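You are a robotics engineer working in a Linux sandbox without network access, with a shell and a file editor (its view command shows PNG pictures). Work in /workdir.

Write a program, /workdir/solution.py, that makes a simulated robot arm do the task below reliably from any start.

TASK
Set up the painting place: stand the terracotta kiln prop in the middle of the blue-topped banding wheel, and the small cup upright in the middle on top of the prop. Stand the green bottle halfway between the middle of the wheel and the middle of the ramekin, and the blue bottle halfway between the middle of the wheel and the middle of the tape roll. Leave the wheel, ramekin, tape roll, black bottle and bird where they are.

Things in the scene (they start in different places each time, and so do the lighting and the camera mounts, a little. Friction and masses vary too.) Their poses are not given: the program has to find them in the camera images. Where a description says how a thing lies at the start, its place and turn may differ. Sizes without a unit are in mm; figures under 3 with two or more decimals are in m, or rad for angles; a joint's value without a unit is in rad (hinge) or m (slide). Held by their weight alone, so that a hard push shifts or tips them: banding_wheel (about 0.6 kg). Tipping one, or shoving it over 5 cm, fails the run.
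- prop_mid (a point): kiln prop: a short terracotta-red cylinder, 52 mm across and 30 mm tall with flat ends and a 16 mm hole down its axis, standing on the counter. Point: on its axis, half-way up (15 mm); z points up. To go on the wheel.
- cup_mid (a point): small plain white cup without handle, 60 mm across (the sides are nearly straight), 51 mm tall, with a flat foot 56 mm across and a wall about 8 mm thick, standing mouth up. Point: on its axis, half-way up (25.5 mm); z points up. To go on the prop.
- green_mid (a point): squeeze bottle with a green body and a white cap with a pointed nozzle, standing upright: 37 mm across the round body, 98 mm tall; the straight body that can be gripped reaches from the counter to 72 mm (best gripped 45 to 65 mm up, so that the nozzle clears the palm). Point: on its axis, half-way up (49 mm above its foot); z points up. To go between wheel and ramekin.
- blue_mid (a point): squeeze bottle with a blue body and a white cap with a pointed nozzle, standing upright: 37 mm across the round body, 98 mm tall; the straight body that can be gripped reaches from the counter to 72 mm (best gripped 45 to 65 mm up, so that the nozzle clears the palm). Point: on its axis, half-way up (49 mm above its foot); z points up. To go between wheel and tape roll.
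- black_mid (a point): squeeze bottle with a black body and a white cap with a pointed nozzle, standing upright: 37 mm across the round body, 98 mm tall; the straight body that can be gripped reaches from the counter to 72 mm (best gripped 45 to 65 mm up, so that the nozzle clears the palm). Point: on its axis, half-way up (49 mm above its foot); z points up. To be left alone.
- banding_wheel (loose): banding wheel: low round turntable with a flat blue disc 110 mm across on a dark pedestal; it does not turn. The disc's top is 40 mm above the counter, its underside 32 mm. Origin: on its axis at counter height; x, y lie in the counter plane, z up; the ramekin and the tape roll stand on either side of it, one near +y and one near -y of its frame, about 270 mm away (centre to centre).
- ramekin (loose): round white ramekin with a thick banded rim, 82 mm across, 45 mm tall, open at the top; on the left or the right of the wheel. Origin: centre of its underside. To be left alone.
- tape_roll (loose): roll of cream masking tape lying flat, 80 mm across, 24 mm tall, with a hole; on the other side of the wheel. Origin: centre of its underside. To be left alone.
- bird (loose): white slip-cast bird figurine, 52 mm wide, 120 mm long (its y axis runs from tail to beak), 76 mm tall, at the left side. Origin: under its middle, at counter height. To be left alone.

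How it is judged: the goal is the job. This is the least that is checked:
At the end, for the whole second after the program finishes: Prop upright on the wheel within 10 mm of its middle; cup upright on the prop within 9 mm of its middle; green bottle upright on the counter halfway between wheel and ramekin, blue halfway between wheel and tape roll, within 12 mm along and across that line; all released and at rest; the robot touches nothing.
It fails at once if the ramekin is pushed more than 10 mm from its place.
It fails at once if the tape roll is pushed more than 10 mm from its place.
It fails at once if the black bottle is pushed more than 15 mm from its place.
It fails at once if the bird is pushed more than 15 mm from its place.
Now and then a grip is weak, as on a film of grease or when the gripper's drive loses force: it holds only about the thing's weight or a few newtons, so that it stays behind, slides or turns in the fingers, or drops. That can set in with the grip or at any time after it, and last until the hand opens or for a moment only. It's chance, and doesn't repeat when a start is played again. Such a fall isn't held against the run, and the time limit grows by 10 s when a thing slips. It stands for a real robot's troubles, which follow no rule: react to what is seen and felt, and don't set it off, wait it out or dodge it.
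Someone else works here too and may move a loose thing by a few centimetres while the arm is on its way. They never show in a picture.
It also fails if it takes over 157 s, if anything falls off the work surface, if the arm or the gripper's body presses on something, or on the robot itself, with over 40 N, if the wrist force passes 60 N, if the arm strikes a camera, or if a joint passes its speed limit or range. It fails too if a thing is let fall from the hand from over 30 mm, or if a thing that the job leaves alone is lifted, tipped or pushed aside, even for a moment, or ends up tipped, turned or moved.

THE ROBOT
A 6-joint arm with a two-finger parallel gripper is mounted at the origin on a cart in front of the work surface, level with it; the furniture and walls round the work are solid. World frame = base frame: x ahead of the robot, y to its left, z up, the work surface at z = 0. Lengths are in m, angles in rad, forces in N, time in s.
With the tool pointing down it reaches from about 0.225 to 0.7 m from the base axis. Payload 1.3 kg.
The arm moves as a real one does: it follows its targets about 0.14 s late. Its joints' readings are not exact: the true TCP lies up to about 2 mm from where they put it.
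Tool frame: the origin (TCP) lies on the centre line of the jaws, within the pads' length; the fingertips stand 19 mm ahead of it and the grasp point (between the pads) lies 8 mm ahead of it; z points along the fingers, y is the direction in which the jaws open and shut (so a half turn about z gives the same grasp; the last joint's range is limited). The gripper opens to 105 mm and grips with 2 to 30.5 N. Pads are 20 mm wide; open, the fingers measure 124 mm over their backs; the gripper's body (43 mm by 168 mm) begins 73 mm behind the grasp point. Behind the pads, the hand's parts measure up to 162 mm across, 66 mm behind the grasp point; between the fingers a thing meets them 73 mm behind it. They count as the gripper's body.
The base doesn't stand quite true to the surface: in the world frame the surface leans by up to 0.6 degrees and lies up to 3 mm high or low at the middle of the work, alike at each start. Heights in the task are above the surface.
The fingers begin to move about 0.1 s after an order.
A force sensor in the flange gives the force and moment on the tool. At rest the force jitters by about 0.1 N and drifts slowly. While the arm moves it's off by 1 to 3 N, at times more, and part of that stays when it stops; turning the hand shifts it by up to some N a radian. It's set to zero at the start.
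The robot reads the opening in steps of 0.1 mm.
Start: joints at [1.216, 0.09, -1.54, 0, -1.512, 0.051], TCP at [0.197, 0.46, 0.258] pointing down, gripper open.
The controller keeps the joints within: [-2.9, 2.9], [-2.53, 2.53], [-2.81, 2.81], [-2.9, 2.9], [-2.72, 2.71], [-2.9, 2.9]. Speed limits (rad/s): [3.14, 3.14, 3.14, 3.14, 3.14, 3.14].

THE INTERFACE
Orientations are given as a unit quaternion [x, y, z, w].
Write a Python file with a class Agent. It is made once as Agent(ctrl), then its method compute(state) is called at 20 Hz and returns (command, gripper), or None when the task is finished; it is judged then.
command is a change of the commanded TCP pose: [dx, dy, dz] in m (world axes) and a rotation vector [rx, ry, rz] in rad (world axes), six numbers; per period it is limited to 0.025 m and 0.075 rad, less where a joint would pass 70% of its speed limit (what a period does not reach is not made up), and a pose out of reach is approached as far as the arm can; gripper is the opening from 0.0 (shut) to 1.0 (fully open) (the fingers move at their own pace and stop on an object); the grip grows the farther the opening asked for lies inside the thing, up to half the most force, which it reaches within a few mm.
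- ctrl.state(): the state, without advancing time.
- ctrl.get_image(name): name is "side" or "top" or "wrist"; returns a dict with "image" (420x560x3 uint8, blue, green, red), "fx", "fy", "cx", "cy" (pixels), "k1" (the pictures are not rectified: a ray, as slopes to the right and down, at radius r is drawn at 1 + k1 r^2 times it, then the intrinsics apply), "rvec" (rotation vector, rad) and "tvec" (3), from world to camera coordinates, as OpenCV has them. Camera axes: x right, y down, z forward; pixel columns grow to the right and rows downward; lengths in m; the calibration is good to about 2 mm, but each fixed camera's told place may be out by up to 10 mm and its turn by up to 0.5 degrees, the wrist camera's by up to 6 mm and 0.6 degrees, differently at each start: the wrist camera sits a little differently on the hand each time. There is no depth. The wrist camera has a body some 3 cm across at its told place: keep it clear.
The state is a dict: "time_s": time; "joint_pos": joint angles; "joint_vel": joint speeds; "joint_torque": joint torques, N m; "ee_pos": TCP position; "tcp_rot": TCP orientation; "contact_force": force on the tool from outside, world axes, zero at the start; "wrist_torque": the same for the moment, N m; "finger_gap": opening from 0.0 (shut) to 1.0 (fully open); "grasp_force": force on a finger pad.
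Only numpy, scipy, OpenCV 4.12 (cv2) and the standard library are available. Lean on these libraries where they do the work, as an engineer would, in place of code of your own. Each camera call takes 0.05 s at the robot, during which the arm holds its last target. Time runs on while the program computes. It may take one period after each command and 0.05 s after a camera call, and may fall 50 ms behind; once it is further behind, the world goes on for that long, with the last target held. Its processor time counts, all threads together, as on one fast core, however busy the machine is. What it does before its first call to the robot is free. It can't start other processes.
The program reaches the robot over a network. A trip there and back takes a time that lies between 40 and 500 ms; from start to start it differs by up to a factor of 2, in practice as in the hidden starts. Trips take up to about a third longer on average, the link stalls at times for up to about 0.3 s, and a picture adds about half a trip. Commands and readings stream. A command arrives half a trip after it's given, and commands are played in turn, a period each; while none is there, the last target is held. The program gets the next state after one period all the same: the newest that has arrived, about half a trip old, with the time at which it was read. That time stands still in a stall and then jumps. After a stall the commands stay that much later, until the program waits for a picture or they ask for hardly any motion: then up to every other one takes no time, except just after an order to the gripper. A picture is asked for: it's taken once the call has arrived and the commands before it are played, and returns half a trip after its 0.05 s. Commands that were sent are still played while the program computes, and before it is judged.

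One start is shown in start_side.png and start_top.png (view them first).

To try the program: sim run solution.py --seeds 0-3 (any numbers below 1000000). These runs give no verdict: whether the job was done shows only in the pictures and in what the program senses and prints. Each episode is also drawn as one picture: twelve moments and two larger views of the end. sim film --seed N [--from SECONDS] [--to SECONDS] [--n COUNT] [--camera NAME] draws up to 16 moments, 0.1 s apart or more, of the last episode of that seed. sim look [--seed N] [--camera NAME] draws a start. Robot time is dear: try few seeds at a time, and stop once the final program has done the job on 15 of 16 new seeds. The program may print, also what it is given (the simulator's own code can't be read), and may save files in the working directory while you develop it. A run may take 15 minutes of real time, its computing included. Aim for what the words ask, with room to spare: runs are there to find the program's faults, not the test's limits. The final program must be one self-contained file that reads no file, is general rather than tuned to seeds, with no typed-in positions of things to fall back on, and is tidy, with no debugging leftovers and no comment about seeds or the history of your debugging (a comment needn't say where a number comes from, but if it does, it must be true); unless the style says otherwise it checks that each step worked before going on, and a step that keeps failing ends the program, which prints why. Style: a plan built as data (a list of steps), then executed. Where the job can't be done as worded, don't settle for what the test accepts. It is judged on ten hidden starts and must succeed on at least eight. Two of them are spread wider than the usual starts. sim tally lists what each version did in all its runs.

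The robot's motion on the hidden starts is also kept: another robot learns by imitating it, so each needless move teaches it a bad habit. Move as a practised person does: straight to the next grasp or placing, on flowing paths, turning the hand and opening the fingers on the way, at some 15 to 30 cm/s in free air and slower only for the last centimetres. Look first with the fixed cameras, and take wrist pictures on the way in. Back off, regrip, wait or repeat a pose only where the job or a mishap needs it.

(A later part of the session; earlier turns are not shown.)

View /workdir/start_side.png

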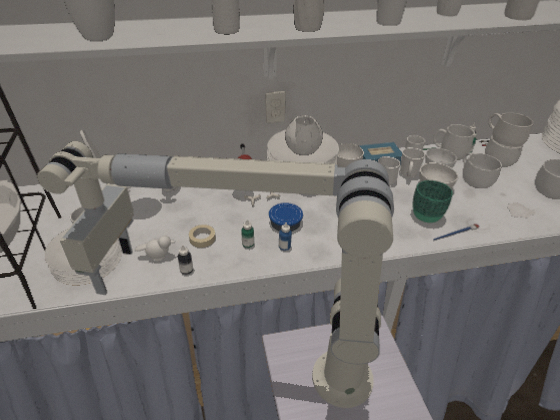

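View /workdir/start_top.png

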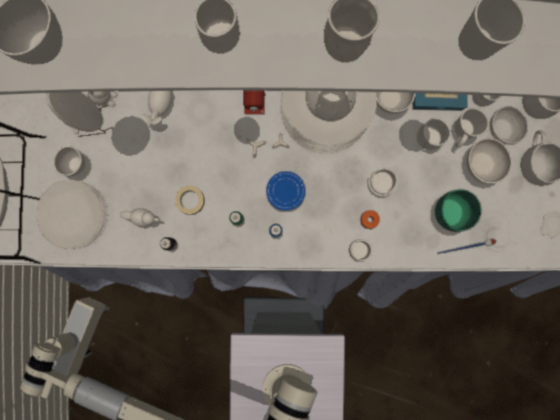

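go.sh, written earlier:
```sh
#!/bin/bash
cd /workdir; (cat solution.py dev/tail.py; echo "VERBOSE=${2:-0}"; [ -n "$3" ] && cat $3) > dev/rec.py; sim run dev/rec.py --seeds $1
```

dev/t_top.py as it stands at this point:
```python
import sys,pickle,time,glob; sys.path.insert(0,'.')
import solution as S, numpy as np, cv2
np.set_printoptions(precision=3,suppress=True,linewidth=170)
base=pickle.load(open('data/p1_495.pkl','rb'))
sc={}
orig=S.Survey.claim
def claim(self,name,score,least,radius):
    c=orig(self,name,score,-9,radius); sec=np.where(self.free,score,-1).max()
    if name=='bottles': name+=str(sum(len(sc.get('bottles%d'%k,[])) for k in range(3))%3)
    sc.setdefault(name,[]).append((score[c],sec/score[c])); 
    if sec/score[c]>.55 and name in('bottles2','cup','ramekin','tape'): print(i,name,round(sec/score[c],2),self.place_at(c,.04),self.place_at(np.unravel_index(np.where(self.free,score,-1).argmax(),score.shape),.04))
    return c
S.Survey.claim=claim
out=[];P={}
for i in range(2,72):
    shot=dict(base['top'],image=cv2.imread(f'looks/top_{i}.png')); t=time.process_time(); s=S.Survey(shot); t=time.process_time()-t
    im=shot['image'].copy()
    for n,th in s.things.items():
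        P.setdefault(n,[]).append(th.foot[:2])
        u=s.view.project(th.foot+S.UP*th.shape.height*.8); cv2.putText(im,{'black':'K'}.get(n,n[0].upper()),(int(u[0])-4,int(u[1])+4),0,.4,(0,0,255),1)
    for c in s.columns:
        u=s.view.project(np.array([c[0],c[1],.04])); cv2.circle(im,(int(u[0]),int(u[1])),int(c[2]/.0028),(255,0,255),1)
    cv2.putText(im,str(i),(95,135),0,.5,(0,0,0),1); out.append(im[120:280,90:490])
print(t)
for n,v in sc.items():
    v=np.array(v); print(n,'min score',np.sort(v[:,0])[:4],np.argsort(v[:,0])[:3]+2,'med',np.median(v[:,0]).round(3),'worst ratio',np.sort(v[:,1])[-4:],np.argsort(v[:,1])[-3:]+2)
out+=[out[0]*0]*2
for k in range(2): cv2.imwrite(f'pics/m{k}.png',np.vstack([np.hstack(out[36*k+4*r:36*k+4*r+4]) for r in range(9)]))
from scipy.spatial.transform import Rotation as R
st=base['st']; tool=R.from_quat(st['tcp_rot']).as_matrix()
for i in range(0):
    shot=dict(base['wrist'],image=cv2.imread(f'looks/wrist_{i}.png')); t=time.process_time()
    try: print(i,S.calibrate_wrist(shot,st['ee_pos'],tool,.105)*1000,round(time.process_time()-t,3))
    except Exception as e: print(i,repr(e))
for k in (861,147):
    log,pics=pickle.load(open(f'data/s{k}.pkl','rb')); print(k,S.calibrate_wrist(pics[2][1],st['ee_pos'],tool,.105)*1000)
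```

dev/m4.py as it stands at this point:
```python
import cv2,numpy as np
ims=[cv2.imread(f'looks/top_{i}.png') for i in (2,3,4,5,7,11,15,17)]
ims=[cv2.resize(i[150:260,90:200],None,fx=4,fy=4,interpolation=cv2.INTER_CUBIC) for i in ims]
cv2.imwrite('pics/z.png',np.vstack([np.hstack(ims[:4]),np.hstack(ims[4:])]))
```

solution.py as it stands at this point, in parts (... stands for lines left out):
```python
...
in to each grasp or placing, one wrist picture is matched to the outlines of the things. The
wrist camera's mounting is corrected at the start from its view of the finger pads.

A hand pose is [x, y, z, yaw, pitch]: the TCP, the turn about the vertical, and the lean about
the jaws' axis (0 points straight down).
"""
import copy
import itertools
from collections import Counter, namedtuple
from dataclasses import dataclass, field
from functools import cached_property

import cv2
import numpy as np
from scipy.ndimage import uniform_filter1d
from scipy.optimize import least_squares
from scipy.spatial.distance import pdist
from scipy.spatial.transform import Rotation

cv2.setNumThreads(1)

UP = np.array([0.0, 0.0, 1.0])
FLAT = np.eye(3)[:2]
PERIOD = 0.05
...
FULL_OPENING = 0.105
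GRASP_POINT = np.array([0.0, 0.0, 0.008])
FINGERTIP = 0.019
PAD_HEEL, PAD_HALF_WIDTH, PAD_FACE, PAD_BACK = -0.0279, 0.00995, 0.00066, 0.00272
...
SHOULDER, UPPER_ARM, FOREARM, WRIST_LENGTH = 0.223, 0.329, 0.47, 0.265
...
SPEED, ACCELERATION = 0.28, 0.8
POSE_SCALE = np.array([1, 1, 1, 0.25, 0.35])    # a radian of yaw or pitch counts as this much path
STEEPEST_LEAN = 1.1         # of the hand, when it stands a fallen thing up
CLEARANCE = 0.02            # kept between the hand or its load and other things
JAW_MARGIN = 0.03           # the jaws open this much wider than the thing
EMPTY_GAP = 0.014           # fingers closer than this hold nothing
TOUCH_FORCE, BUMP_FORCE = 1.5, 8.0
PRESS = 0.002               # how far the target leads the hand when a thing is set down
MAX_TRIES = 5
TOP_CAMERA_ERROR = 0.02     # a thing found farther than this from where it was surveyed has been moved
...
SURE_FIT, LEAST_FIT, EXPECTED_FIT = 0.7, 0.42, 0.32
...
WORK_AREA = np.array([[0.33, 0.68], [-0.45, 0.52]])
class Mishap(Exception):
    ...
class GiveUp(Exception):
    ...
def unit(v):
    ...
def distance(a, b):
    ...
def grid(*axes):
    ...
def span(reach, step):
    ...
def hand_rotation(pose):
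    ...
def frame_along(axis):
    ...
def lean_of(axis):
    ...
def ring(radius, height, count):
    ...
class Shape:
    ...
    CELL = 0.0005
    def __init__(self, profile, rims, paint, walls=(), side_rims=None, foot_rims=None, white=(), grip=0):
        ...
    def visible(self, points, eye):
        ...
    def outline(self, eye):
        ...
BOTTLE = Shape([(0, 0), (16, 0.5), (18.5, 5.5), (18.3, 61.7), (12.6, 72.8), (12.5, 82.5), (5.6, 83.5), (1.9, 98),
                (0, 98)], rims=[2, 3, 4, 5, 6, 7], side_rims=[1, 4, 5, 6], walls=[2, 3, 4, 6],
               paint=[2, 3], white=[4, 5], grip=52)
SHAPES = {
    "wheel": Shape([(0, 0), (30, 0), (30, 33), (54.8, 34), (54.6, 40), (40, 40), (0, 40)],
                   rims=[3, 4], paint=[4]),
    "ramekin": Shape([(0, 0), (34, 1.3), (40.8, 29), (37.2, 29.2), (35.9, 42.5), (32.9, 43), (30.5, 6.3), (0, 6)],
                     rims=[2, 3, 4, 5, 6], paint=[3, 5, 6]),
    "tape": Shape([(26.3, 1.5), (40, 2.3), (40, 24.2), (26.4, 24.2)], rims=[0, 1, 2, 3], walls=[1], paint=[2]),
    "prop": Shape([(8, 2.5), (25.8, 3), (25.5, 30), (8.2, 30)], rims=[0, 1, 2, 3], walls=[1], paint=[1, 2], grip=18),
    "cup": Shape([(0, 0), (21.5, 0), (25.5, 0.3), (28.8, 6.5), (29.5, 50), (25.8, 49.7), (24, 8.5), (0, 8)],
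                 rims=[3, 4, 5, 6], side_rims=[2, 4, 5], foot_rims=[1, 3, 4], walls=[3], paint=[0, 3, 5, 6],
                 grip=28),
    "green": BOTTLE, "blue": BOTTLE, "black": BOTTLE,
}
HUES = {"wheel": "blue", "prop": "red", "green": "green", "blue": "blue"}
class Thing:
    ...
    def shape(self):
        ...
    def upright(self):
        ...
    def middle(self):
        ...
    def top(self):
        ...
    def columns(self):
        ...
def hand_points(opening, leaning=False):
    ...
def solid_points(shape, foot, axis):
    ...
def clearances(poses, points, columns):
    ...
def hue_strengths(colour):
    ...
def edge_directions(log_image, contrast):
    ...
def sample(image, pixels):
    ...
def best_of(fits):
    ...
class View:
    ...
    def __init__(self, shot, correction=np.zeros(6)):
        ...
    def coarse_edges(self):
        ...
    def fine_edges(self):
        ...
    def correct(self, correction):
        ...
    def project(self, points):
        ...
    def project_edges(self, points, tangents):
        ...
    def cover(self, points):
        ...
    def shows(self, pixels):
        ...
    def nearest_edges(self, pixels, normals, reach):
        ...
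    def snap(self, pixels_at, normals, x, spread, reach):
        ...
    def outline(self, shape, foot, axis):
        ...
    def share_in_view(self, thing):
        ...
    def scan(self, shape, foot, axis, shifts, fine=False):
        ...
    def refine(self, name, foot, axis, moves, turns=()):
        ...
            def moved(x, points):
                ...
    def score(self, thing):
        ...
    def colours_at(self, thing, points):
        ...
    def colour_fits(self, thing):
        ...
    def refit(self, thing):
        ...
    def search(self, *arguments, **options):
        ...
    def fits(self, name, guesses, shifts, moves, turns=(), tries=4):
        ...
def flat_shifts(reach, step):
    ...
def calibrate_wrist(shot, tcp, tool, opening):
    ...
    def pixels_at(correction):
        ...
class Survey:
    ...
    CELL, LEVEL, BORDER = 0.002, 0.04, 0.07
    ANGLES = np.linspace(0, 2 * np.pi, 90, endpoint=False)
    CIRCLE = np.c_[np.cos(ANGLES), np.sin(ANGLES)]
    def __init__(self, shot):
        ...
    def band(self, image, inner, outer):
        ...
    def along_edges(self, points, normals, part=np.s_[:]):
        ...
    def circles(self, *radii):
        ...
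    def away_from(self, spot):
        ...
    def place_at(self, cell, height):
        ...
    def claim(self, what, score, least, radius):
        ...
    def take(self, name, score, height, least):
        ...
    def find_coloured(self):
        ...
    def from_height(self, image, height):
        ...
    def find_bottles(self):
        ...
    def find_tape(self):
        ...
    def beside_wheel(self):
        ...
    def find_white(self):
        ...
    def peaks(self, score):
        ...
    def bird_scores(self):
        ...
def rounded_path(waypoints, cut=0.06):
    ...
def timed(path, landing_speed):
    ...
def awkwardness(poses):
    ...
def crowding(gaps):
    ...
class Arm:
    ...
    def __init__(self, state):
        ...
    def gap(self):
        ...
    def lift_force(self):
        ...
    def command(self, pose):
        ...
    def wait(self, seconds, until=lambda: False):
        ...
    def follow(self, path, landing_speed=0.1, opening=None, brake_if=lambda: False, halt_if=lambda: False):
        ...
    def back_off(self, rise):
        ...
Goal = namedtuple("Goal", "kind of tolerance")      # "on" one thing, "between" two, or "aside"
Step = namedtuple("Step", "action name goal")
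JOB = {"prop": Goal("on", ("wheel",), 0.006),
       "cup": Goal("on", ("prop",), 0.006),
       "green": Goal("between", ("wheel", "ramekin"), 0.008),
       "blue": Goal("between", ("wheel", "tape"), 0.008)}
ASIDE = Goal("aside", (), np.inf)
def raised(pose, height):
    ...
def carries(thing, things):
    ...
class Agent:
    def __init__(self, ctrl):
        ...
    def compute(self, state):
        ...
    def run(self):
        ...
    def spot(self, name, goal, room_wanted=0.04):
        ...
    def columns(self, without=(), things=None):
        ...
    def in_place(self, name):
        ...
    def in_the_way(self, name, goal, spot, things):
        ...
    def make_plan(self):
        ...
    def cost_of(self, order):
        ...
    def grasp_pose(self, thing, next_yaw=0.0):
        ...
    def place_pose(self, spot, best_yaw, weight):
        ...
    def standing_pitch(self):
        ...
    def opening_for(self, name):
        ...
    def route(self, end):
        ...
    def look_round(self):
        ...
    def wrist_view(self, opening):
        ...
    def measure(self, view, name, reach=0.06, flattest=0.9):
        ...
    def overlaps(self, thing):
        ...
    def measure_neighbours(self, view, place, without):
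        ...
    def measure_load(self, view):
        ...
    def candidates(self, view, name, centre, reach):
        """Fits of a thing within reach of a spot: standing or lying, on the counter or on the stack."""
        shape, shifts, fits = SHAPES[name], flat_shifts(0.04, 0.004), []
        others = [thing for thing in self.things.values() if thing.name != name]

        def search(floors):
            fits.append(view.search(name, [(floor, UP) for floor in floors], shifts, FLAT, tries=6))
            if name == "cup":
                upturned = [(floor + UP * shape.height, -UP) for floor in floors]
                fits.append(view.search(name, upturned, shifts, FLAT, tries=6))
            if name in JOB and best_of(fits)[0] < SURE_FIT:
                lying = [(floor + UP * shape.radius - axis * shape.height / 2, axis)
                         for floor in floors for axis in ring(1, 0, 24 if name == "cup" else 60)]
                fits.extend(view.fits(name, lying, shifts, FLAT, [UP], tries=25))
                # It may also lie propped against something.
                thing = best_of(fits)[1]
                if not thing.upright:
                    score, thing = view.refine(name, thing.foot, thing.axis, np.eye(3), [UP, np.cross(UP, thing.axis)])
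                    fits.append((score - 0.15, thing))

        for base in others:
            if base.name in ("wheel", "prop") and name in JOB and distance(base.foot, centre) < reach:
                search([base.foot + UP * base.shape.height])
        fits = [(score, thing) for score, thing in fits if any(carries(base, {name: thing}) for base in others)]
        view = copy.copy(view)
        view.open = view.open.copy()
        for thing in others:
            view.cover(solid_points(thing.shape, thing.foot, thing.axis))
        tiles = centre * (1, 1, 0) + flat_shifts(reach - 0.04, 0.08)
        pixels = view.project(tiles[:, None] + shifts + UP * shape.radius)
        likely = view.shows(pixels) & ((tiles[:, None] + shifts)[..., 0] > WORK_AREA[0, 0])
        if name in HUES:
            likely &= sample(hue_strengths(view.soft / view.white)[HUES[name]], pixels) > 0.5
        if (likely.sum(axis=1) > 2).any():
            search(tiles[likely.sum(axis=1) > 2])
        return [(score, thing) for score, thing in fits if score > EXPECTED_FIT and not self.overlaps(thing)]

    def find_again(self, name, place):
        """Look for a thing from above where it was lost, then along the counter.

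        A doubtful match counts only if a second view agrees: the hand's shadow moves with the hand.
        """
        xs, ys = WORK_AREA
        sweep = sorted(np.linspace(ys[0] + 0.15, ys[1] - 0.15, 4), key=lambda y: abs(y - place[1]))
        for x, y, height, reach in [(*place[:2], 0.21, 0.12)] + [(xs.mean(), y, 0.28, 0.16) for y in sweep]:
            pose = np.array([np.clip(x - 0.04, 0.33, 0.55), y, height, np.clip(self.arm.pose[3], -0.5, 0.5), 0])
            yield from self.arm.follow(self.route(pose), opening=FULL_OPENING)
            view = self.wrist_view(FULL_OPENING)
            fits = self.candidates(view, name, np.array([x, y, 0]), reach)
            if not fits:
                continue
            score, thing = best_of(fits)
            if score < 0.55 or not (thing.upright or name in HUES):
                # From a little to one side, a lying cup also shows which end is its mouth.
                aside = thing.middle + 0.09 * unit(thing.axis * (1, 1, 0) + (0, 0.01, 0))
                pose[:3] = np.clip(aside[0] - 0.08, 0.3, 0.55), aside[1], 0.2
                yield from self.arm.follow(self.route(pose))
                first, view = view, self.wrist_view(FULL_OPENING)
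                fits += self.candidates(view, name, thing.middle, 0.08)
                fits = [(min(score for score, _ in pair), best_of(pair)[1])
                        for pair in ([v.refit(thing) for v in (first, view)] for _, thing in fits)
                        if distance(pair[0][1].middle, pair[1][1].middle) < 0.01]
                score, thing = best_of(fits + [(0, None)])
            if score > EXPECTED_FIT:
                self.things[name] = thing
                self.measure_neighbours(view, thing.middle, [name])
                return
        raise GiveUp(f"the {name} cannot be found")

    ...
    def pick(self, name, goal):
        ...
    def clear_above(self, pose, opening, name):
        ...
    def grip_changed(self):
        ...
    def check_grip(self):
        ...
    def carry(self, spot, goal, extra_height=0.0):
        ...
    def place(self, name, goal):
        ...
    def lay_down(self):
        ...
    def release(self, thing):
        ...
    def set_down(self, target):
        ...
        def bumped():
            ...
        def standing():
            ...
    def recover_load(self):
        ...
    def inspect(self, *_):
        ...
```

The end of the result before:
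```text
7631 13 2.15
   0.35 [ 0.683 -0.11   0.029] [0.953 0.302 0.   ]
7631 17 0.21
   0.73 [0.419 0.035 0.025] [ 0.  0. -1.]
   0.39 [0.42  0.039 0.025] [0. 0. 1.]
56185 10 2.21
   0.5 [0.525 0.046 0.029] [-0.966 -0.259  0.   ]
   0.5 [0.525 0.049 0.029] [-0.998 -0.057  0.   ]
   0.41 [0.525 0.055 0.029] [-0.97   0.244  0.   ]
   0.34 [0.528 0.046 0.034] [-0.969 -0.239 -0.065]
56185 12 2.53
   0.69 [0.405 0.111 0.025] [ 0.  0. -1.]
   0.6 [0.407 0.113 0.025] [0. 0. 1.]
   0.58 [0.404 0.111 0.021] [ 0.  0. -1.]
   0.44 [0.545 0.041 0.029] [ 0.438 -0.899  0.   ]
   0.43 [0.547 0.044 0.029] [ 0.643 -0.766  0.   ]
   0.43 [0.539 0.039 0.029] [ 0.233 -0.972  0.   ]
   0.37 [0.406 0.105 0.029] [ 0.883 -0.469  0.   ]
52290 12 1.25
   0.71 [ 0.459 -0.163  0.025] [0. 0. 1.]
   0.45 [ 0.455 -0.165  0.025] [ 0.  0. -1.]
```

```bash
cd /workdir; python3 - <<'E'
s=open('solution.py').read()
def rep(a,b):
    global s
    assert s.count(a)==1,a
    s=s.replace(a,b)
rep("        return [(score, thing) for score, thing in fits if score > EXPECTED_FIT and not self.overlaps(thing)]","        return [(score, thing) for score, thing in fits if score > EXPECTED_FIT and not self.overlaps(thing)\n                and (thing.foot[2] > 0.035 or view.share_in_view(thing) > 0.5)]")
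rep('''        for x, y, height, reach in [(*place[:2], 0.21, 0.12)] + [(xs.mean(), y, 0.28, 0.16) for y in sweep]:''','''        for x, y, height in [(*place[:2], 0.22)] + [(xs.mean(), y, 0.28) for y in sweep]:''')
rep("np.array([x, y, 0]), reach)","np.array([x, y, 0]), 0.16)")
open('solution.py','w').write(s)
E
cp dev/inj.py dev/i2.py; echo "WHO=('cup',);DELAY=15" >> dev/i2.py;  dev/go.sh 8-11 0 dev/i2.py | sed 's/(forces smoothed.*limit)//'
```

```text
seed 8: ran (54.95 s, 8.93 s of it while the program computed)
  peaks : {'wrist_N': 5.46, 'joint_speed': 0.31}; upsets: ['kiln_prop was moved 16 mm at 9.8 s']
  printed:
      8.3    see blue True 0.49 [0.8 3.2 0. ] pic 4
     10.5    see prop True 0.87 [ 9.  12.5  0. ] pic 5
     27.2 INJECT cup
     27.8    load [0. 0. 0.] [0. 0. 0.] True pic 12
    Stopped: the cup cannot be found.
    log 75591 cpu [0.69, 0.24, 0.23, 2.03, 0.84, 2.99, 0.6, 1.77, 0.57, 1.19, 0.76, 1.24, 0.89]
    final {'prop': [1.7, -0.6, 0.0], 'cup': [-114.0, 27.3, -70.0], 'green': [1.9, -1.8, 0.0], 'blue': [1.0, -0.1, 0.0]}
seed 9: ran (40.99 s, 1.1 s of it while the program computed)
  peaks : {'wrist_N': 4.75, 'joint_speed': 0.29}; upsets: ['kiln_prop was moved 22 mm at 6.8 s']
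  printed:
     10.4    see prop True 0.91 [-20.7 -12.3   0. ] pic 5
     19.8    see green True 0.52 [-1.   0.2  0. ] pic 9
    place green: it slipped from the fingers
     29.9 INJECT cup
     30.8  31.6    found cup [469.5  51.9   0. ] [  0.   0. 100.] pic 14
    place cup: it slipped from the fingers
    The painting place is set up.
    log 7631 cpu [0.7, 0.9]
    final {'prop': [1.3, 0.6, 0.0], 'cup': [1.2, -2.2, 0.0], 'green': [2.8, -0.8, 0.0], 'blue': [0.4, -1.7, 0.0]}
seed 10: ran (35.94 s, 1.27 s of it while the program computed)
  peaks : {'wrist_N': 4.46, 'joint_speed': 0.3}
  printed:
     18.4    see ramekin True 0.66 [  1.3 -15.2   0. ] pic 9
     22.0    see cup True 0.78 [ 0.2 -5.6  0. ] pic 11
     24.3 INJECT cup
     25.2  26.1    found cup [ 378.6 -206.4    0. ] [  0.   0. 100.] pic 12
    place cup: it slipped from the fingers
    The painting place is set up.
    log 52290 cpu [0.62, 0.24, 1.42, 0.26]
    final {'prop': [1.0, 0.3, 0.0], 'cup': [1.5, -0.4, 0.0], 'green': [0.1, -0.0, 0.0], 'blue': [1.9, -1.3, 0.0]}
seed 11: ran (53.57 s, 4.28 s of it while the program computed)
  peaks : {'wrist_N': 6.49, 'joint_speed': 0.53}
  printed:
     13.9    see cup True 0.49 [-0.9  1.5  0. ] pic 6
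     19.3 INJECT cup
     19.8    load [0. 0. 0.] [0. 0. 0.] True pic 9
     20.4  24.2    found cup [454.5  58.1  29.4] [-22.8 -97.4   2.1] pic 11
    place cup: it slipped from the fingers
     29.9    see ramekin True 0.69 [6.2 7.  0. ] pic 13
     31.7  36.0 pick cup [449.   32.8  36.8  77.6 -30. ] gap 59.3
     40.3   down [556.9  76.4  97.7 107.1  58.8] dz -0.2 cmd -2.2 F 2.4 grip 15.3
     40.5  43.3    found cup [560.5  65.3  70. ] [  0.   0. 100.] pic 18
    inspect all: the cup is not on its spot
    The painting place is set up.
    log 56185 cpu [0.59, 0.24, 0.22, 2.93, 0.81, 2.85]
    final {'prop': [0.6, 1.1, 0.0], 'cup': [1.7, -2.0, 0.0], 'green': [1.1, -2.4, 0.0], 'blue': [1.6, -1.4, 0.0]}
seed 8 drawn, picture: /workdir/pics/film_46_8.png
seed 9 drawn, picture: /workdir/pics/film_46_9.png
seed 10 drawn, picture: /workdir/pics/film_46_10.png
seed 11 drawn, picture: /workdir/pics/film_46_11.png
4 run
```

```bash
cd /workdir; for s in $(seq 72 143); do f=$(sim look --seed $s --camera top | awk '{print $2}'); mv $f looks/top_$s.png; done
python3 - <<'E'
s=open('dev/t_top.py').read()
s=s.replace("range(2,72)","range(72,144)").replace("+2,","+72,").replace("+2)","+72)").replace("out+=[out[0]*0]*2","")
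s=s.replace("    im=shot['image'].copy()","""    import itertools
    col=s.band(s.log,0,20); cs=[(round((s.things[n].foot[0]-s.xs[0])/.002),round((s.things[n].foot[1]-s.ys[0])/.002)) for n in('green','blue','black')]
    b,g,r=np.array([col[c] for c in cs]).T; v=sorted((g-(b+r)/2)[o[0]]+(b-r)[o[1]] for o in itertools.permutations(range(3)))
    if v[-1]-v[-2]<.09: print(i,'colour margin',v[-1]-v[-2])
    im=shot['image'].copy()""")
s=s.replace("from scipy.spatial.transform","print({n:(np.min(p,0),np.max(p,0)) for n,p in P.items()})\nfrom scipy.spatial.transform")
open('dev/t_top2.py','w').write(s)
E
OMP_NUM_THREADS=1 python3 dev/t_top2.py; python3 -c "
import cv2;cv2.imwrite('pics/z.png',cv2.resize(__import__('numpy').hstack([cv2.imread('pics/m0.png'),cv2.imread('pics/m1.png')]),None,fx=.7,fy=.7,interpolation=cv2.INTER_AREA))"; sed -n '/^# -* job/,$p' solution.py
```

View /workdir/pics/z.png

```text
72 colour margin 0.052904546
75 colour margin 0.062361658
76 colour margin 0.08335996
77 colour margin 0.076250434
78 colour margin 0.07592386
79 colour margin 0.04665622
80 colour margin 0.073385
81 colour margin 0.07034218
83 colour margin 0.044566274
84 colour margin 0.05723363
85 colour margin 0.04366663
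86 colour margin 0.050901517
88 colour margin 0.07195452
90 colour margin 0.042440534
91 colour margin 0.0867061
92 colour margin 0.057057828
93 colour margin 0.05893737
94 colour margin 0.08783695
96 colour margin 0.07122344
97 colour margin 0.06336081
98 colour margin 0.06776467
100 colour margin 0.0360125
101 colour margin 0.08864871
102 colour margin 0.04898861
104 colour margin 0.07749522
106 colour margin 0.051796615
107 colour margin 0.08545357
108 colour margin 0.05164388
109 colour margin 0.06955442
111 colour margin 0.0876669
112 colour margin 0.083691955
113 colour margin 0.04251851
115 colour margin 0.060864106
116 bottles2 0.65 [ 0.508 -0.218  0.   ] [ 0.678 -0.356  0.   ]
116 colour margin 0.030414924
117 colour margin 0.065458655
121 colour margin 0.045530125
122 colour margin 0.041890427
123 colour margin 0.06422728
125 colour margin 0.06328735
127 colour margin 0.061564296
131 colour margin 0.07357037
132 colour margin 0.07296249
133 colour margin 0.04457152
134 colour margin 0.07192847
135 colour margin 0.084494725
136 colour margin 0.08254337
138 colour margin 0.03747739
142 colour margin 0.048938155
143 colour margin 0.056783527
0.580941186000004
wheel min score [0.884 0.912 0.925 0.926] [100 134 138] med 0.953 worst ratio [0.05  0.061 0.063 0.124] [108 105  78]
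prop min score [0.783 0.809 0.811 0.813] [136  81 121] med 0.885 worst ratio [0.009 0.009 0.01  0.012] [ 95 137  76]
bottles0 min score [0.142 0.145 0.145 0.147] [86 97 90] med 0.228 worst ratio [0.986 0.988 0.991 0.998] [119 109 107]
bottles1 min score [0.117 0.12  0.126 0.126] [ 86  90 116] med 0.194 worst ratio [0.976 0.981 0.981 0.982] [122  88  93]
bottles2 min score [0.083 0.088 0.089 0.089] [116 115  90] med 0.153 worst ratio [0.272 0.28  0.527 0.652] [ 88 105 116]
tape min score [0.075 0.084 0.094 0.097] [95 78 96] med 0.143 worst ratio [0.146 0.149 0.207 0.22 ] [115 114 137]
{'wheel': (array([ 0.452, -0.078]), array([0.612, 0.16 ])), 'prop': (array([ 0.369, -0.338]), array([0.58, 0.43])), 'green': (array([ 0.376, -0.354]), array([0.562, 0.386])), 'blue': (array([ 0.376, -0.36 ]), array([0.558, 0.45 ])), 'black': (array([ 0.366, -0.322]), array([0.502, 0.35 ])), 'tape': (array([ 0.428, -0.347]), array([0.663, 0.427])), 'ramekin': (array([ 0.426, -0.343]), array([0.642, 0.389])), 'cup': (array([ 0.356, -0.321]), array([0.546, 0.427]))}
861 [-0.702 -1.859  4.693 -0.123 -0.347 -1.899]
147 [ 0.955 -4.139  1.894  0.017 -0.148  6.559]
# --------------------------------------------------------------------------------------- job

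Goal = namedtuple("Goal", "kind of tolerance")      # "on" one thing, "between" two, or "aside"
Step = namedtuple("Step", "action name goal")

JOB = {"prop": Goal("on", ("wheel",), 0.006),
       "cup": Goal("on", ("prop",), 0.006),
       "green": Goal("between", ("wheel", "ramekin"), 0.008),
       "blue": Goal("between", ("wheel", "tape"), 0.008)}
ASIDE = Goal("aside", (), np.inf)


def raised(pose, height):
    return pose + np.r_[0, 0, height, 0, 0]


def carries(thing, things):
    """Whether one of the things stands on this one."""
    return any(distance(other.middle, thing.middle) < thing.shape.radius and other.foot[2] > thing.top - 0.005
               for other in things.values())


class Agent:
    def __init__(self, ctrl):
        self.ctrl = ctrl
        self.arm = None
        self.script = self.run()
        self.held = None            # the thing in the hand, in the tool frame
        self.held_gap = 0.0
        self.held_at = None         # where the hand was when last it surely held the thing
        self.exit_height = 0.0      # the TCP rises straight to here before it moves sideways
        self.top_error = np.zeros(3)

    def compute(self, state):
        if self.arm is None:
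            self.arm = Arm(state)
        self.arm.state = state
        if self.held and self.arm.gap > EMPTY_GAP + 0.008:
            self.held_at = state["ee_pos"]
        return next(self.script, None)

    def run(self):
        failures = Counter()
        try:
            self.look_round()
            while True:
                try:
                    for step in self.make_plan():
                        yield from getattr(self, step.action)(step.name, step.goal)
                    print("The painting place is set up.")
                    return
                except Mishap as mishap:
                    failures[step.name] += 1
                    print(f"{step.action} {step.name}: {mishap}")
                    if failures[step.name] > MAX_TRIES:
                        raise GiveUp(f"{step.action} {step.name} keeps failing: {mishap}")
        except GiveUp as reason:
            print(f"Stopped: {reason}.")

    # ---- planning

    def spot(self, name, goal, room_wanted=0.04):
        """Where the thing's foot belongs."""
        if goal.kind == "on":
            base = self.things[goal.of[0]]
            return base.foot + UP * base.shape.height
        if goal.kind == "between":
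            return np.mean([self.things[other].foot for other in goal.of], axis=0)
        spots = grid(np.arange(0.4, 0.6, 0.02), np.arange(-0.3, 0.36, 0.02), [0.0])
        kept = [(*self.spot(other, g)[:2], 0.03, 0) for other, g in JOB.items() if g.kind == "between"]
        columns = np.vstack([self.columns(without=[name]), kept])
        room = (distance(spots[:, None], columns) - columns[:, 2]).min(axis=1) - SHAPES[name].radius
        return spots[np.argmin(distance(spots, self.arm.pose if self.held else self.things[name].foot) + 10 * (room_wanted - room).clip(0))]

    def columns(self, without=(), things=None):
        others = np.array(self.clutter) + np.r_[self.top_error[:2], 0, 0]
        return np.vstack([others] + [thing.columns() for name, thing in (things or self.things).items()
                                     if name not in without])

    def in_place(self, name):
        thing, goal = self.things[name], JOB[name]
        spot = self.spot(name, goal)
        return (thing.upright and distance(thing.foot, spot) < goal.tolerance and abs(thing.foot[2] - spot[2]) < 0.01
                and all(self.in_place(other) for other in goal.of if other in JOB))

    def in_the_way(self, name, goal, spot, things):
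        """Names of the things that leave no room to stand this one on the spot."""
        return [other for other, thing in things.items() if other != name and other not in goal.of
                and any(distance(c, spot) < c[2] + SHAPES[name].radius + 0.012 and c[3] > spot[2] - 0.005
                        for c in thing.columns())]

    def make_plan(self):
        """The steps still to do, in the order that needs the least travel and has the most room."""
        todo = [(name, goal) for name, goal in JOB.items() if not self.in_place(name)]
        extras = [[]] + [[(name, ASIDE)] for name, _ in todo]
        for options in (extras[:1], extras[1:]):
            orders = [extra + list(order) for extra in options for order in itertools.permutations(todo)]
            costs = [self.cost_of(order) for order in orders]
            if costs and np.isfinite(min(costs)):
                return [Step(action, name, goal) for name, goal in orders[np.argmin(costs)]
                        for action in ("pick", "place")] + [Step("inspect", "all", None)]
        raise GiveUp("a thing that must be left alone is in the way")

    def cost_of(self, order):
        things, hand, cost = dict(self.things), self.arm.pose, 0.0
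        for i, (name, goal) in enumerate(order):
            thing = things[name]
            spot = self.spot(name, goal)
            if goal.kind == "on" and goal.of[0] in JOB:
                if goal.of[0] in [later for later, _ in order[i:]]:
                    return np.inf
                spot = things[goal.of[0]].foot + UP * SHAPES[goal.of[0]].height
            if carries(thing, things) or self.in_the_way(name, goal, spot, things):
                return np.inf
            columns = self.columns([name], things)
            for foot in (thing.foot, spot):
                room = (distance(columns, foot) - columns[:, 2])[columns[:, 3] > foot[2] + 0.01]
                cost += 2 * (thing.shape.radius + 0.04 - room).clip(0).sum()
            cost += distance(hand, thing.foot)
            cost += 0.05 * (name == "cup") * (len(order) - 1 - i)       # carry little past the stack
            things[name], hand = Thing(name, spot), spot
        return cost

    def grasp_pose(self, thing, next_yaw=0.0):
        """The grasp with room for the hand that needs the least turning; with that room and its cost.

        A thing that has fallen over is taken with the hand leaning towards its top.
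        """
        lean, shape = lean_of(thing.axis), thing.shape
        if thing.upright:
            options = grid(span(2.6, np.pi / 36), [0.0], [shape.grip])
        elif lean > 2.7:
            options = grid(span(2.6, np.pi / 12), [-np.pi / 4, np.pi / 4], [shape.height / 2])
        else:
            heading = np.arctan2(thing.axis[1], thing.axis[0])
            leans = np.unique(np.radians([-15, 0, 15, 30, 45, 55]).clip(None, lean))
            grips = np.unique(np.clip([0.022, 0.032, 0.042], None, shape.grip))
            options = np.array([(heading + k * np.pi, -a if k else a, grip) for k, a, grip in grid([-1, 0, 1], leans, grips)])
        poses = np.c_[thing.foot + thing.axis * options[:, 2:], options[:, :2]]
        tools = hand_rotation(poses)
        poses[:, :3] -= tools @ GRASP_POINT
        points = hand_points(self.opening_for(thing.name), not thing.upright)
        gaps = clearances(poses, points, self.columns([thing.name]))
        left_to_turn = np.arccos((-tools[:, :, 2] @ thing.axis).clip(-1, 1))
        cost = crowding(gaps) + awkwardness(poses) + 0.15 * left_to_turn ** 2 + 0.5 * (left_to_turn > STEEPEST_LEAN)
        cost += 0.04 * (poses[:, 3] - self.arm.pose[3]) ** 2 + 0.03 * (poses[:, 3] - next_yaw) ** 2 - options[:, 2]
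        best = cost.argmin()
        return poses[best], gaps[best], cost[best]

    def place_pose(self, spot, best_yaw, weight):
        """The hand pose that stands the held thing upright on the spot, with room to let go."""
        pitch = self.standing_pitch()
        poses = grid([0.0], [0.0], [0.0], best_yaw + span(2.6, np.pi / 36), [pitch])
        poses[:, :3] = spot - hand_rotation(poses) @ self.held.foot
        columns = self.columns([self.held.name])
        columns = columns[columns[:, 3] > spot[2] + 0.002]
        points = hand_points(self.opening_for(self.held.name), abs(pitch) > 0.1)
        cost = crowding(clearances(poses, points, columns))
        cost += awkwardness(poses) + weight * (poses[:, 3] - best_yaw) ** 2
        return poses[(cost + 0.03 * (poses[:, 3] - self.arm.pose[3]) ** 2).argmin()]

    def standing_pitch(self):
        """The hand's pitch at which the held thing is upright."""
        return np.arctan2(-self.held.axis[0], -self.held.axis[2])

    def opening_for(self, name):
        return 2 * SHAPES[name].radius + JAW_MARGIN

    def route(self, end):
        """A short path to the pose that clears everything and carries a load over the bare counter."""
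        start = self.arm.pose
        points = hand_points(max(self.arm.gap, self.arm.opening), max(abs(start[4]), abs(end[4])) > 0.1)
        columns = self.columns([self.held.name] if self.held else [])
        if self.held:
            points = np.vstack([points, solid_points(self.held.shape, self.held.foot, self.held.axis)])
        climbing = self.exit_height > start[2]
        level = max(self.exit_height + 0.02 * climbing, min(start[2], end[2]))
        sideways = np.r_[np.cross(unit((end - start)[:3] * (1, 1, 0)), UP), 0, 0]
        length = distance(start, end)
        best = (np.inf, None)
        for rise, swing in sorted(grid([0, 0.02, 0.04, 0.07, 0.11], [0, -0.05, 0.05, -0.1, 0.1]).tolist(),
                                  key=lambda option: 2 * option[0] + abs(option[1])):
            cost = 2 * rise + abs(swing)
            if cost >= best[0] or abs(swing) > length / 2:
                continue
            waypoints, cuts = [start], []
            if climbing or level + rise > start[2]:
                waypoints.append(raised(start, level + rise - start[2]))
                cuts.append(0.035 + rise / 2)
            if swing or rise:
                for share in (0.3, 0.7):
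                    via = waypoints[min(1, len(waypoints) - 1)] if share < 0.5 else end
                    middle = start + share * (end - start) + swing * sideways
                    waypoints.append(raised(middle, max(level + rise, (via[2] + middle[2]) / 2) - middle[2]))
                    cuts.append(0.15)
            path = rounded_path(waypoints + [end], np.resize(cuts or [0.0], 9))
            probe = path[::6]
            away = probe[(distance(probe, start) > 0.01) | (probe[:, 2] >= level)]
            if len(away):
                cost += 3 * crowding(clearances(away, points, columns).min())
            if self.held:
                over = (distance(probe[:, None], columns) < columns[:, 2] + self.held.shape.radius).any(axis=0)
                cost += 0.06 * over.sum() + 5 * max(min(0.39, start[0], end[0]) - probe[:, 0].min(), 0)
            cost += 5 * max(probe[:, 0].max() - max(0.6, start[0], end[0]), 0)
            if cost < best[0]:
                best = (cost, path)
        self.exit_height = 0.0
        return best[1]

    # ---- looking

    def look_round(self):
        """Survey the counter from above and calibrate the wrist camera, before the arm moves."""
        survey = Survey(self.ctrl.get_image("top"))
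        self.things, self.clutter = survey.things, survey.columns
        shot, state = self.ctrl.get_image("wrist"), self.arm.state
        tool = Rotation.from_quat(state["tcp_rot"]).as_matrix()
        self.correction = calibrate_wrist(shot, state["ee_pos"], tool, self.arm.gap)
        view = View(shot, self.correction)
        self.mount = view.rotation @ tool, (view.eye - state["ee_pos"]) @ tool
        self.top_errors = []

    def wrist_view(self, opening):
        """A wrist picture with the fingers masked, and the hand's pose when it was taken."""
        view = View(self.ctrl.get_image("wrist"), self.correction)
        view.tool = view.rotation.T @ self.mount[0]
        view.tcp = view.eye - view.tool @ self.mount[1]
        for side in (-1, 1):
            finger = grid([-0.01, 0.01], side * (opening / 2 + np.array([0.001, 0.01])), [FINGERTIP, -0.06])
            carriage = grid([-0.02, 0.015], side * (opening / 2 + np.array([0, 0.04])), [-0.058, -0.08])
            view.cover(view.tcp + finger @ view.tool.T)
            view.cover(view.tcp + carriage @ view.tool.T)
< truncated lines 293-345 >
...      shifts = grid(span(0.018, 0.003), np.arange(-0.009, 0.046, 0.003)) @ np.array([x, z])
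            score, seen = best_of([(score + 0.05, seen), view.search(name, guesses, shifts, [x, z], [y], 6)])
        if score >= LEAST_FIT:
            foot, axis = (seen.foot - view.tcp) @ view.tool, seen.axis @ view.tool
            if np.linalg.norm(foot - self.held.foot) < 0.004 and axis @ self.held.axis > np.cos(0.06):
                foot = self.held.foot + (1, 0, 0) * (foot + axis * seen.shape.grip - self.held.foot
                                                     - self.held.axis * seen.shape.grip)
                axis = self.held.axis
            self.held = Thing(name, foot, axis)
        view.cover(view.tcp + solid_points(self.held.shape, self.held.foot, self.held.axis) @ view.tool.T)

    def candidates(self, view, name, centre, reach):
        """Fits of a thing within reach of a spot: standing or lying, on the counter or on the stack."""
        shape, shifts, fits = SHAPES[name], flat_shifts(0.04, 0.004), []
        others = [thing for thing in self.things.values() if thing.name != name]

        def search(floors):
            fits.append(view.search(name, [(floor, UP) for floor in floors], shifts, FLAT, tries=6))
            if name == "cup":
                upturned = [(floor + UP * shape.height, -UP) for floor in floors]
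                fits.append(view.search(name, upturned, shifts, FLAT, tries=6))
            if name in JOB and best_of(fits)[0] < SURE_FIT:
                lying = [(floor + UP * shape.radius - axis * shape.height / 2, axis)
                         for floor in floors for axis in ring(1, 0, 24 if name == "cup" else 60)]
                fits.extend(view.fits(name, lying, shifts, FLAT, [UP], tries=25))
                # It may also lie propped against something.
                thing = best_of(fits)[1]
                if not thing.upright:
                    score, thing = view.refine(name, thing.foot, thing.axis, np.eye(3), [UP, np.cross(UP, thing.axis)])
                    fits.append((score - 0.15, thing))

        for base in others:
            if base.name in ("wheel", "prop") and name in JOB and distance(base.foot, centre) < reach:
                search([base.foot + UP * base.shape.height])
        fits = [(score, thing) for score, thing in fits if any(carries(base, {name: thing}) for base in others)]
        view = copy.copy(view)
        view.open = view.open.copy()
        for thing in others:
            view.cover(solid_points(thing.shape, thing.foot, thing.axis))
        tiles = centre * (1, 1, 0) + flat_shifts(reach - 0.04, 0.08)
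        pixels = view.project(tiles[:, None] + shifts + UP * shape.radius)
        likely = view.shows(pixels) & ((tiles[:, None] + shifts)[..., 0] > WORK_AREA[0, 0])
        if name in HUES:
            likely &= sample(hue_strengths(view.soft / view.white)[HUES[name]], pixels) > 0.5
        if (likely.sum(axis=1) > 2).any():
            search(tiles[likely.sum(axis=1) > 2])
        return [(score, thing) for score, thing in fits if score > EXPECTED_FIT and not self.overlaps(thing)
                and (thing.foot[2] > 0.035 or view.share_in_view(thing) > 0.5)]

    def find_again(self, name, place):
        """Look for a thing from above where it was lost, then along the counter.

        A doubtful match counts only if a second view agrees: the hand's shadow moves with the hand.
        """
        xs, ys = WORK_AREA
        sweep = sorted(np.linspace(ys[0] + 0.15, ys[1] - 0.15, 4), key=lambda y: abs(y - place[1]))
        for x, y, height in [(*place[:2], 0.22)] + [(xs.mean(), y, 0.28) for y in sweep]:
            pose = np.array([np.clip(x - 0.04, 0.33, 0.55), y, height, np.clip(self.arm.pose[3], -0.5, 0.5), 0])
            yield from self.arm.follow(self.route(pose), opening=FULL_OPENING)
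            view = self.wrist_view(FULL_OPENING)
            fits = self.candidates(view, name, np.array([x, y, 0]), 0.16)
            if not fits:
                continue
            score, thing = best_of(fits)
            if score < 0.55 or not (thing.upright or name in HUES):
                # From a little to one side, a lying cup also shows which end is its mouth.
                aside = thing.middle + 0.09 * unit(thing.axis * (1, 1, 0) + (0, 0.01, 0))
                pose[:3] = np.clip(aside[0] - 0.08, 0.3, 0.55), aside[1], 0.2
                yield from self.arm.follow(self.route(pose))
                first, view = view, self.wrist_view(FULL_OPENING)
                fits += self.candidates(view, name, thing.middle, 0.08)
                fits = [(min(score for score, _ in pair), best_of(pair)[1])
                        for pair in ([v.refit(thing) for v in (first, view)] for _, thing in fits)
                        if distance(pair[0][1].middle, pair[1][1].middle) < 0.01]
                score, thing = best_of(fits + [(0, None)])
            if score > EXPECTED_FIT:
                self.things[name] = thing
                self.measure_neighbours(view, thing.middle, [name])
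                return
        raise GiveUp(f"the {name} cannot be found")

    # ---- steps

    def pick(self, name, goal):
        arm, opening = self.arm, self.opening_for(name)
        grasp = self.grasp_pose(self.things[name])[0]
        shape = self.things[name].shape
        standoff = max(shape.height - shape.grip + 0.045, 0.085)
        hover = grasp - np.r_[hand_rotation(grasp)[:, 2] * standoff, 0, 0]
        hover = self.clear_above(hover, opening, name)
        yield from arm.follow(self.route(hover), opening=opening)

        view = self.wrist_view(opening)
        if not self.measure(view, name, flattest=np.pi / 2):
            yield from self.find_again(name, self.things[name].middle)
            raise Mishap("it was not where it had been seen")
        thing = self.things[name]
        self.measure_neighbours(view, thing.foot, [name])
        grasp, room, _ = self.grasp_pose(thing, next_yaw=arm.pose[3])
        if room < 0.003:
            raise GiveUp(f"there is no room for the hand round the {name}")

        entry = grasp - np.r_[hand_rotation(grasp)[:, 2] * (standoff - 0.025), 0, 0]
        level = arm.lift_force
        self.exit_height = thing.top + FINGERTIP + 0.005
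        arrived = yield from arm.follow(rounded_path([arm.pose, entry, grasp], 0.02), 0.04,
                                        halt_if=lambda: arm.lift_force - level > BUMP_FORCE)
        if not arrived:
            yield from arm.back_off(0.01)
            raise Mishap("the hand met something on the way down")

        arm.opening = 0.0
        gripped = yield from arm.wait(2.0, lambda: arm.state["grasp_force"] > 1.5 and arm.gap < 2 * shape.radius + 0.003
                                      or arm.gap < EMPTY_GAP)
        if not gripped or arm.gap < 2 * shape.radius - 0.006:
            arm.opening = opening
            yield from arm.wait(0.4)
            raise Mishap("the fingers did not close on it")
        tool = hand_rotation(grasp)
        self.held = Thing(name, (thing.foot - grasp[:3]) @ tool, thing.axis @ tool)
        self.held_gap = 2 * shape.radius

    def clear_above(self, pose, opening, name):
        """The pose, raised as far as it takes for the hand and its load to clear all but the named thing."""
        points = hand_points(opening, abs(pose[4]) > 0.1)
        if self.held:
            points = np.vstack([points, solid_points(self.held.shape, self.held.foot, self.held.axis)])
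        poses = np.array([raised(pose, height) for height in np.arange(0, 0.15, 0.005)])
        return poses[np.argmax(clearances(poses, points, self.columns([name])) >= CLEARANCE)]

    def grip_changed(self):
        return abs(self.arm.gap - self.held_gap) > 0.003

    def check_grip(self):
        """If the fingers have moved, let them settle and make sure that they still hold the thing."""
        if self.grip_changed():
            yield from self.arm.wait(0.35, lambda: self.arm.gap < EMPTY_GAP)
            self.held_gap = self.arm.gap
        if self.arm.gap < EMPTY_GAP:
            yield from self.recover_load()

    def carry(self, spot, goal, extra_height=0.0):
        """Bring the load over the spot; returns the wrist's view from there."""
        arm, best_yaw, weight = self.arm, 0.0, 0.02
        if goal.kind == "between":
            # With the jaws along the line, the camera sees both of its ends.
            line = self.things[goal.of[0]].foot - self.things[goal.of[1]].foot
            best_yaw, weight = np.arctan(-line[0] / line[1]), 0.4
        while True:
            if abs(self.standing_pitch()) > STEEPEST_LEAN + 0.1:
                yield from self.lay_down()
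                raise Mishap("it had to be laid down for a better grasp")
            target = self.place_pose(spot, best_yaw, weight)
            hover = raised(target, extra_height + (0.075 if goal.kind == "between" else 0.05))
            if self.held.name == "cup":
                hover[:2] -= 0.008 * hand_rotation(target)[:2, 0]       # to see the prop past the cup
            hover = self.clear_above(hover, arm.gap, self.held.name)
            arrived = yield from arm.follow(self.route(hover), brake_if=self.grip_changed)
            yield from self.check_grip()
            view = self.wrist_view(arm.gap)
            self.measure_load(view)
            if arrived and abs(self.standing_pitch() - arm.pose[4]) < 0.15:
                return view

    def place(self, name, goal):
        arm = self.arm
        spot = self.spot(name, goal)
        for extra_height in (0.0, 0.08):
            view = yield from self.carry(spot, goal, extra_height)
            seen = [self.measure(view, other) for other in goal.of]
            if all(seen) or abs(arm.pose[4]) > 0.2:     # a leaning hand may look away from them
                break
        self.measure_neighbours(view, spot, [name, *goal.of])
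        if goal.kind != "aside":
            spot = self.spot(name, goal)
            blocking = self.in_the_way(name, goal, spot, self.things)
            if blocking or not all(self.in_place(other) for other in goal.of if other in JOB):
                yield from self.place(name, ASIDE)
                raise Mishap("its spot is not ready for it")
        while not (yield from self.set_down(self.place_pose(spot, arm.pose[3], 0.1))):
            pass

        yield from self.release(Thing(name, spot, seen_close=True))
        if goal.kind != "aside" and not self.in_place(name):
            raise Mishap("it did not end up on its spot")

    def lay_down(self):
        """Lay a thing that cannot be stood up from this grasp on open counter, turned to suit the next."""
        arm, held = self.arm, self.held
        middle = self.spot(held.name, ASIDE, room_wanted=0.09) + UP * held.shape.radius
        pitch = self.standing_pitch() - np.sign(self.standing_pitch()) * np.pi / 2
        options = []
        for yaw in span(2.1, 0.3):
            tool = hand_rotation([0, 0, 0, yaw, pitch])
            pose = np.r_[middle - tool @ held.middle, yaw, pitch]
            thing = Thing(held.name, pose[:3] + tool @ held.foot, tool @ held.axis, seen_close=True)
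            gap = clearances(pose, hand_points(self.opening_for(held.name), True), self.columns([held.name]))
            options.append((self.grasp_pose(thing)[2] + (crowding(gap) + awkwardness(pose))[0], pose, thing))
        _, pose, thing = min(options, key=lambda option: option[0])
        yield from arm.follow(self.route(self.clear_above(raised(pose, 0.05), arm.gap, held.name)),
                              brake_if=self.grip_changed)
        yield from self.check_grip()
        while not (yield from self.set_down(pose)):
            pass
        yield from self.release(thing)

    def release(self, thing):
        """Open the fingers and see whether the thing stays as it was put."""
        arm, name = self.arm, thing.name
        self.things[name], self.held = thing, None
        arm.opening = self.opening_for(name) - 0.006
        yield from arm.wait(0.2)
        self.exit_height = thing.top + FINGERTIP + 0.012
        if not self.measure(self.wrist_view(arm.opening), name, 0.015):
            yield from self.find_again(name, thing.middle)

    def set_down(self, target):
        """Lower the load to the pose, and on until it is felt to stand."""
        arm, level = self.arm, self.arm.lift_force

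        def bumped():
            return arm.lift_force - level > BUMP_FORCE

        def standing():
            height = arm.state["ee_pos"][2] - target[2]
            return bumped() or height < 0.002 and arm.lift_force - level > TOUCH_FORCE or height < -0.006

        above = raised(target, min(0.025, (arm.pose[2] - target[2]) / 2))
        path = rounded_path([arm.pose, above, raised(target, -PRESS)], 0.03)
        arrived = yield from arm.follow(path, 0.02, brake_if=self.grip_changed, halt_if=bumped)
        while arrived and not standing() and not self.grip_changed():
            lead = arm.state["ee_pos"][2] - arm.pose[2]
            yield arm.command(raised(arm.pose, -np.clip(PRESS - lead, 0.00005, 0.0005)))
        if bumped():
            yield from arm.back_off(0)
        elif self.grip_changed():
            yield from self.check_grip()
            self.measure_load(self.wrist_view(arm.gap))
            return False
        return True

    def recover_load(self):
        """The fingers are empty: find where the thing went."""
        name, self.held = self.held.name, None
        self.arm.opening = self.opening_for(name)
        self.exit_height = max(self.exit_height, SHAPES[name].height + FINGERTIP + 0.012)
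        left_behind = distance(self.things[name].middle, self.held_at) < 0.025
        yield from self.arm.wait(0.3 * left_behind)
        if not (left_behind and self.measure(self.wrist_view(self.arm.opening), name, 0.03)):
            yield from self.find_again(name, 0.7 * self.held_at + 0.3 * self.arm.pose[:3])
        raise Mishap("it slipped from the fingers")

    def inspect(self, *_):
        """Draw back to where the whole place is in view, and check it."""
        wheel = self.things["wheel"].foot
        pose = np.array([wheel[0] - 0.05, wheel[1], 0.25, np.clip(self.arm.pose[3], -0.3, 0.3), 0])
        yield from self.arm.follow(self.route(pose))
        view = self.wrist_view(self.arm.opening)
        for name in ("wheel", "ramekin", "tape"):
            self.measure(view, name, 0.045)
        for name in ("cup", "green", "blue"):
            if not self.measure(view, name, 0.045):
                yield from self.find_again(name, self.things[name].foot)
                raise Mishap(f"the {name} was not seen on its spot")
        for name in ("wheel", "ramekin", "tape"):
            if not self.things[name].seen_close:
                yield from self.find_again(name, self.things[name].foot)
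        wrong = [name for name in JOB if not self.in_place(name)]
        if wrong:
            raise Mishap(f"the {wrong[0]} is not on its spot")
```

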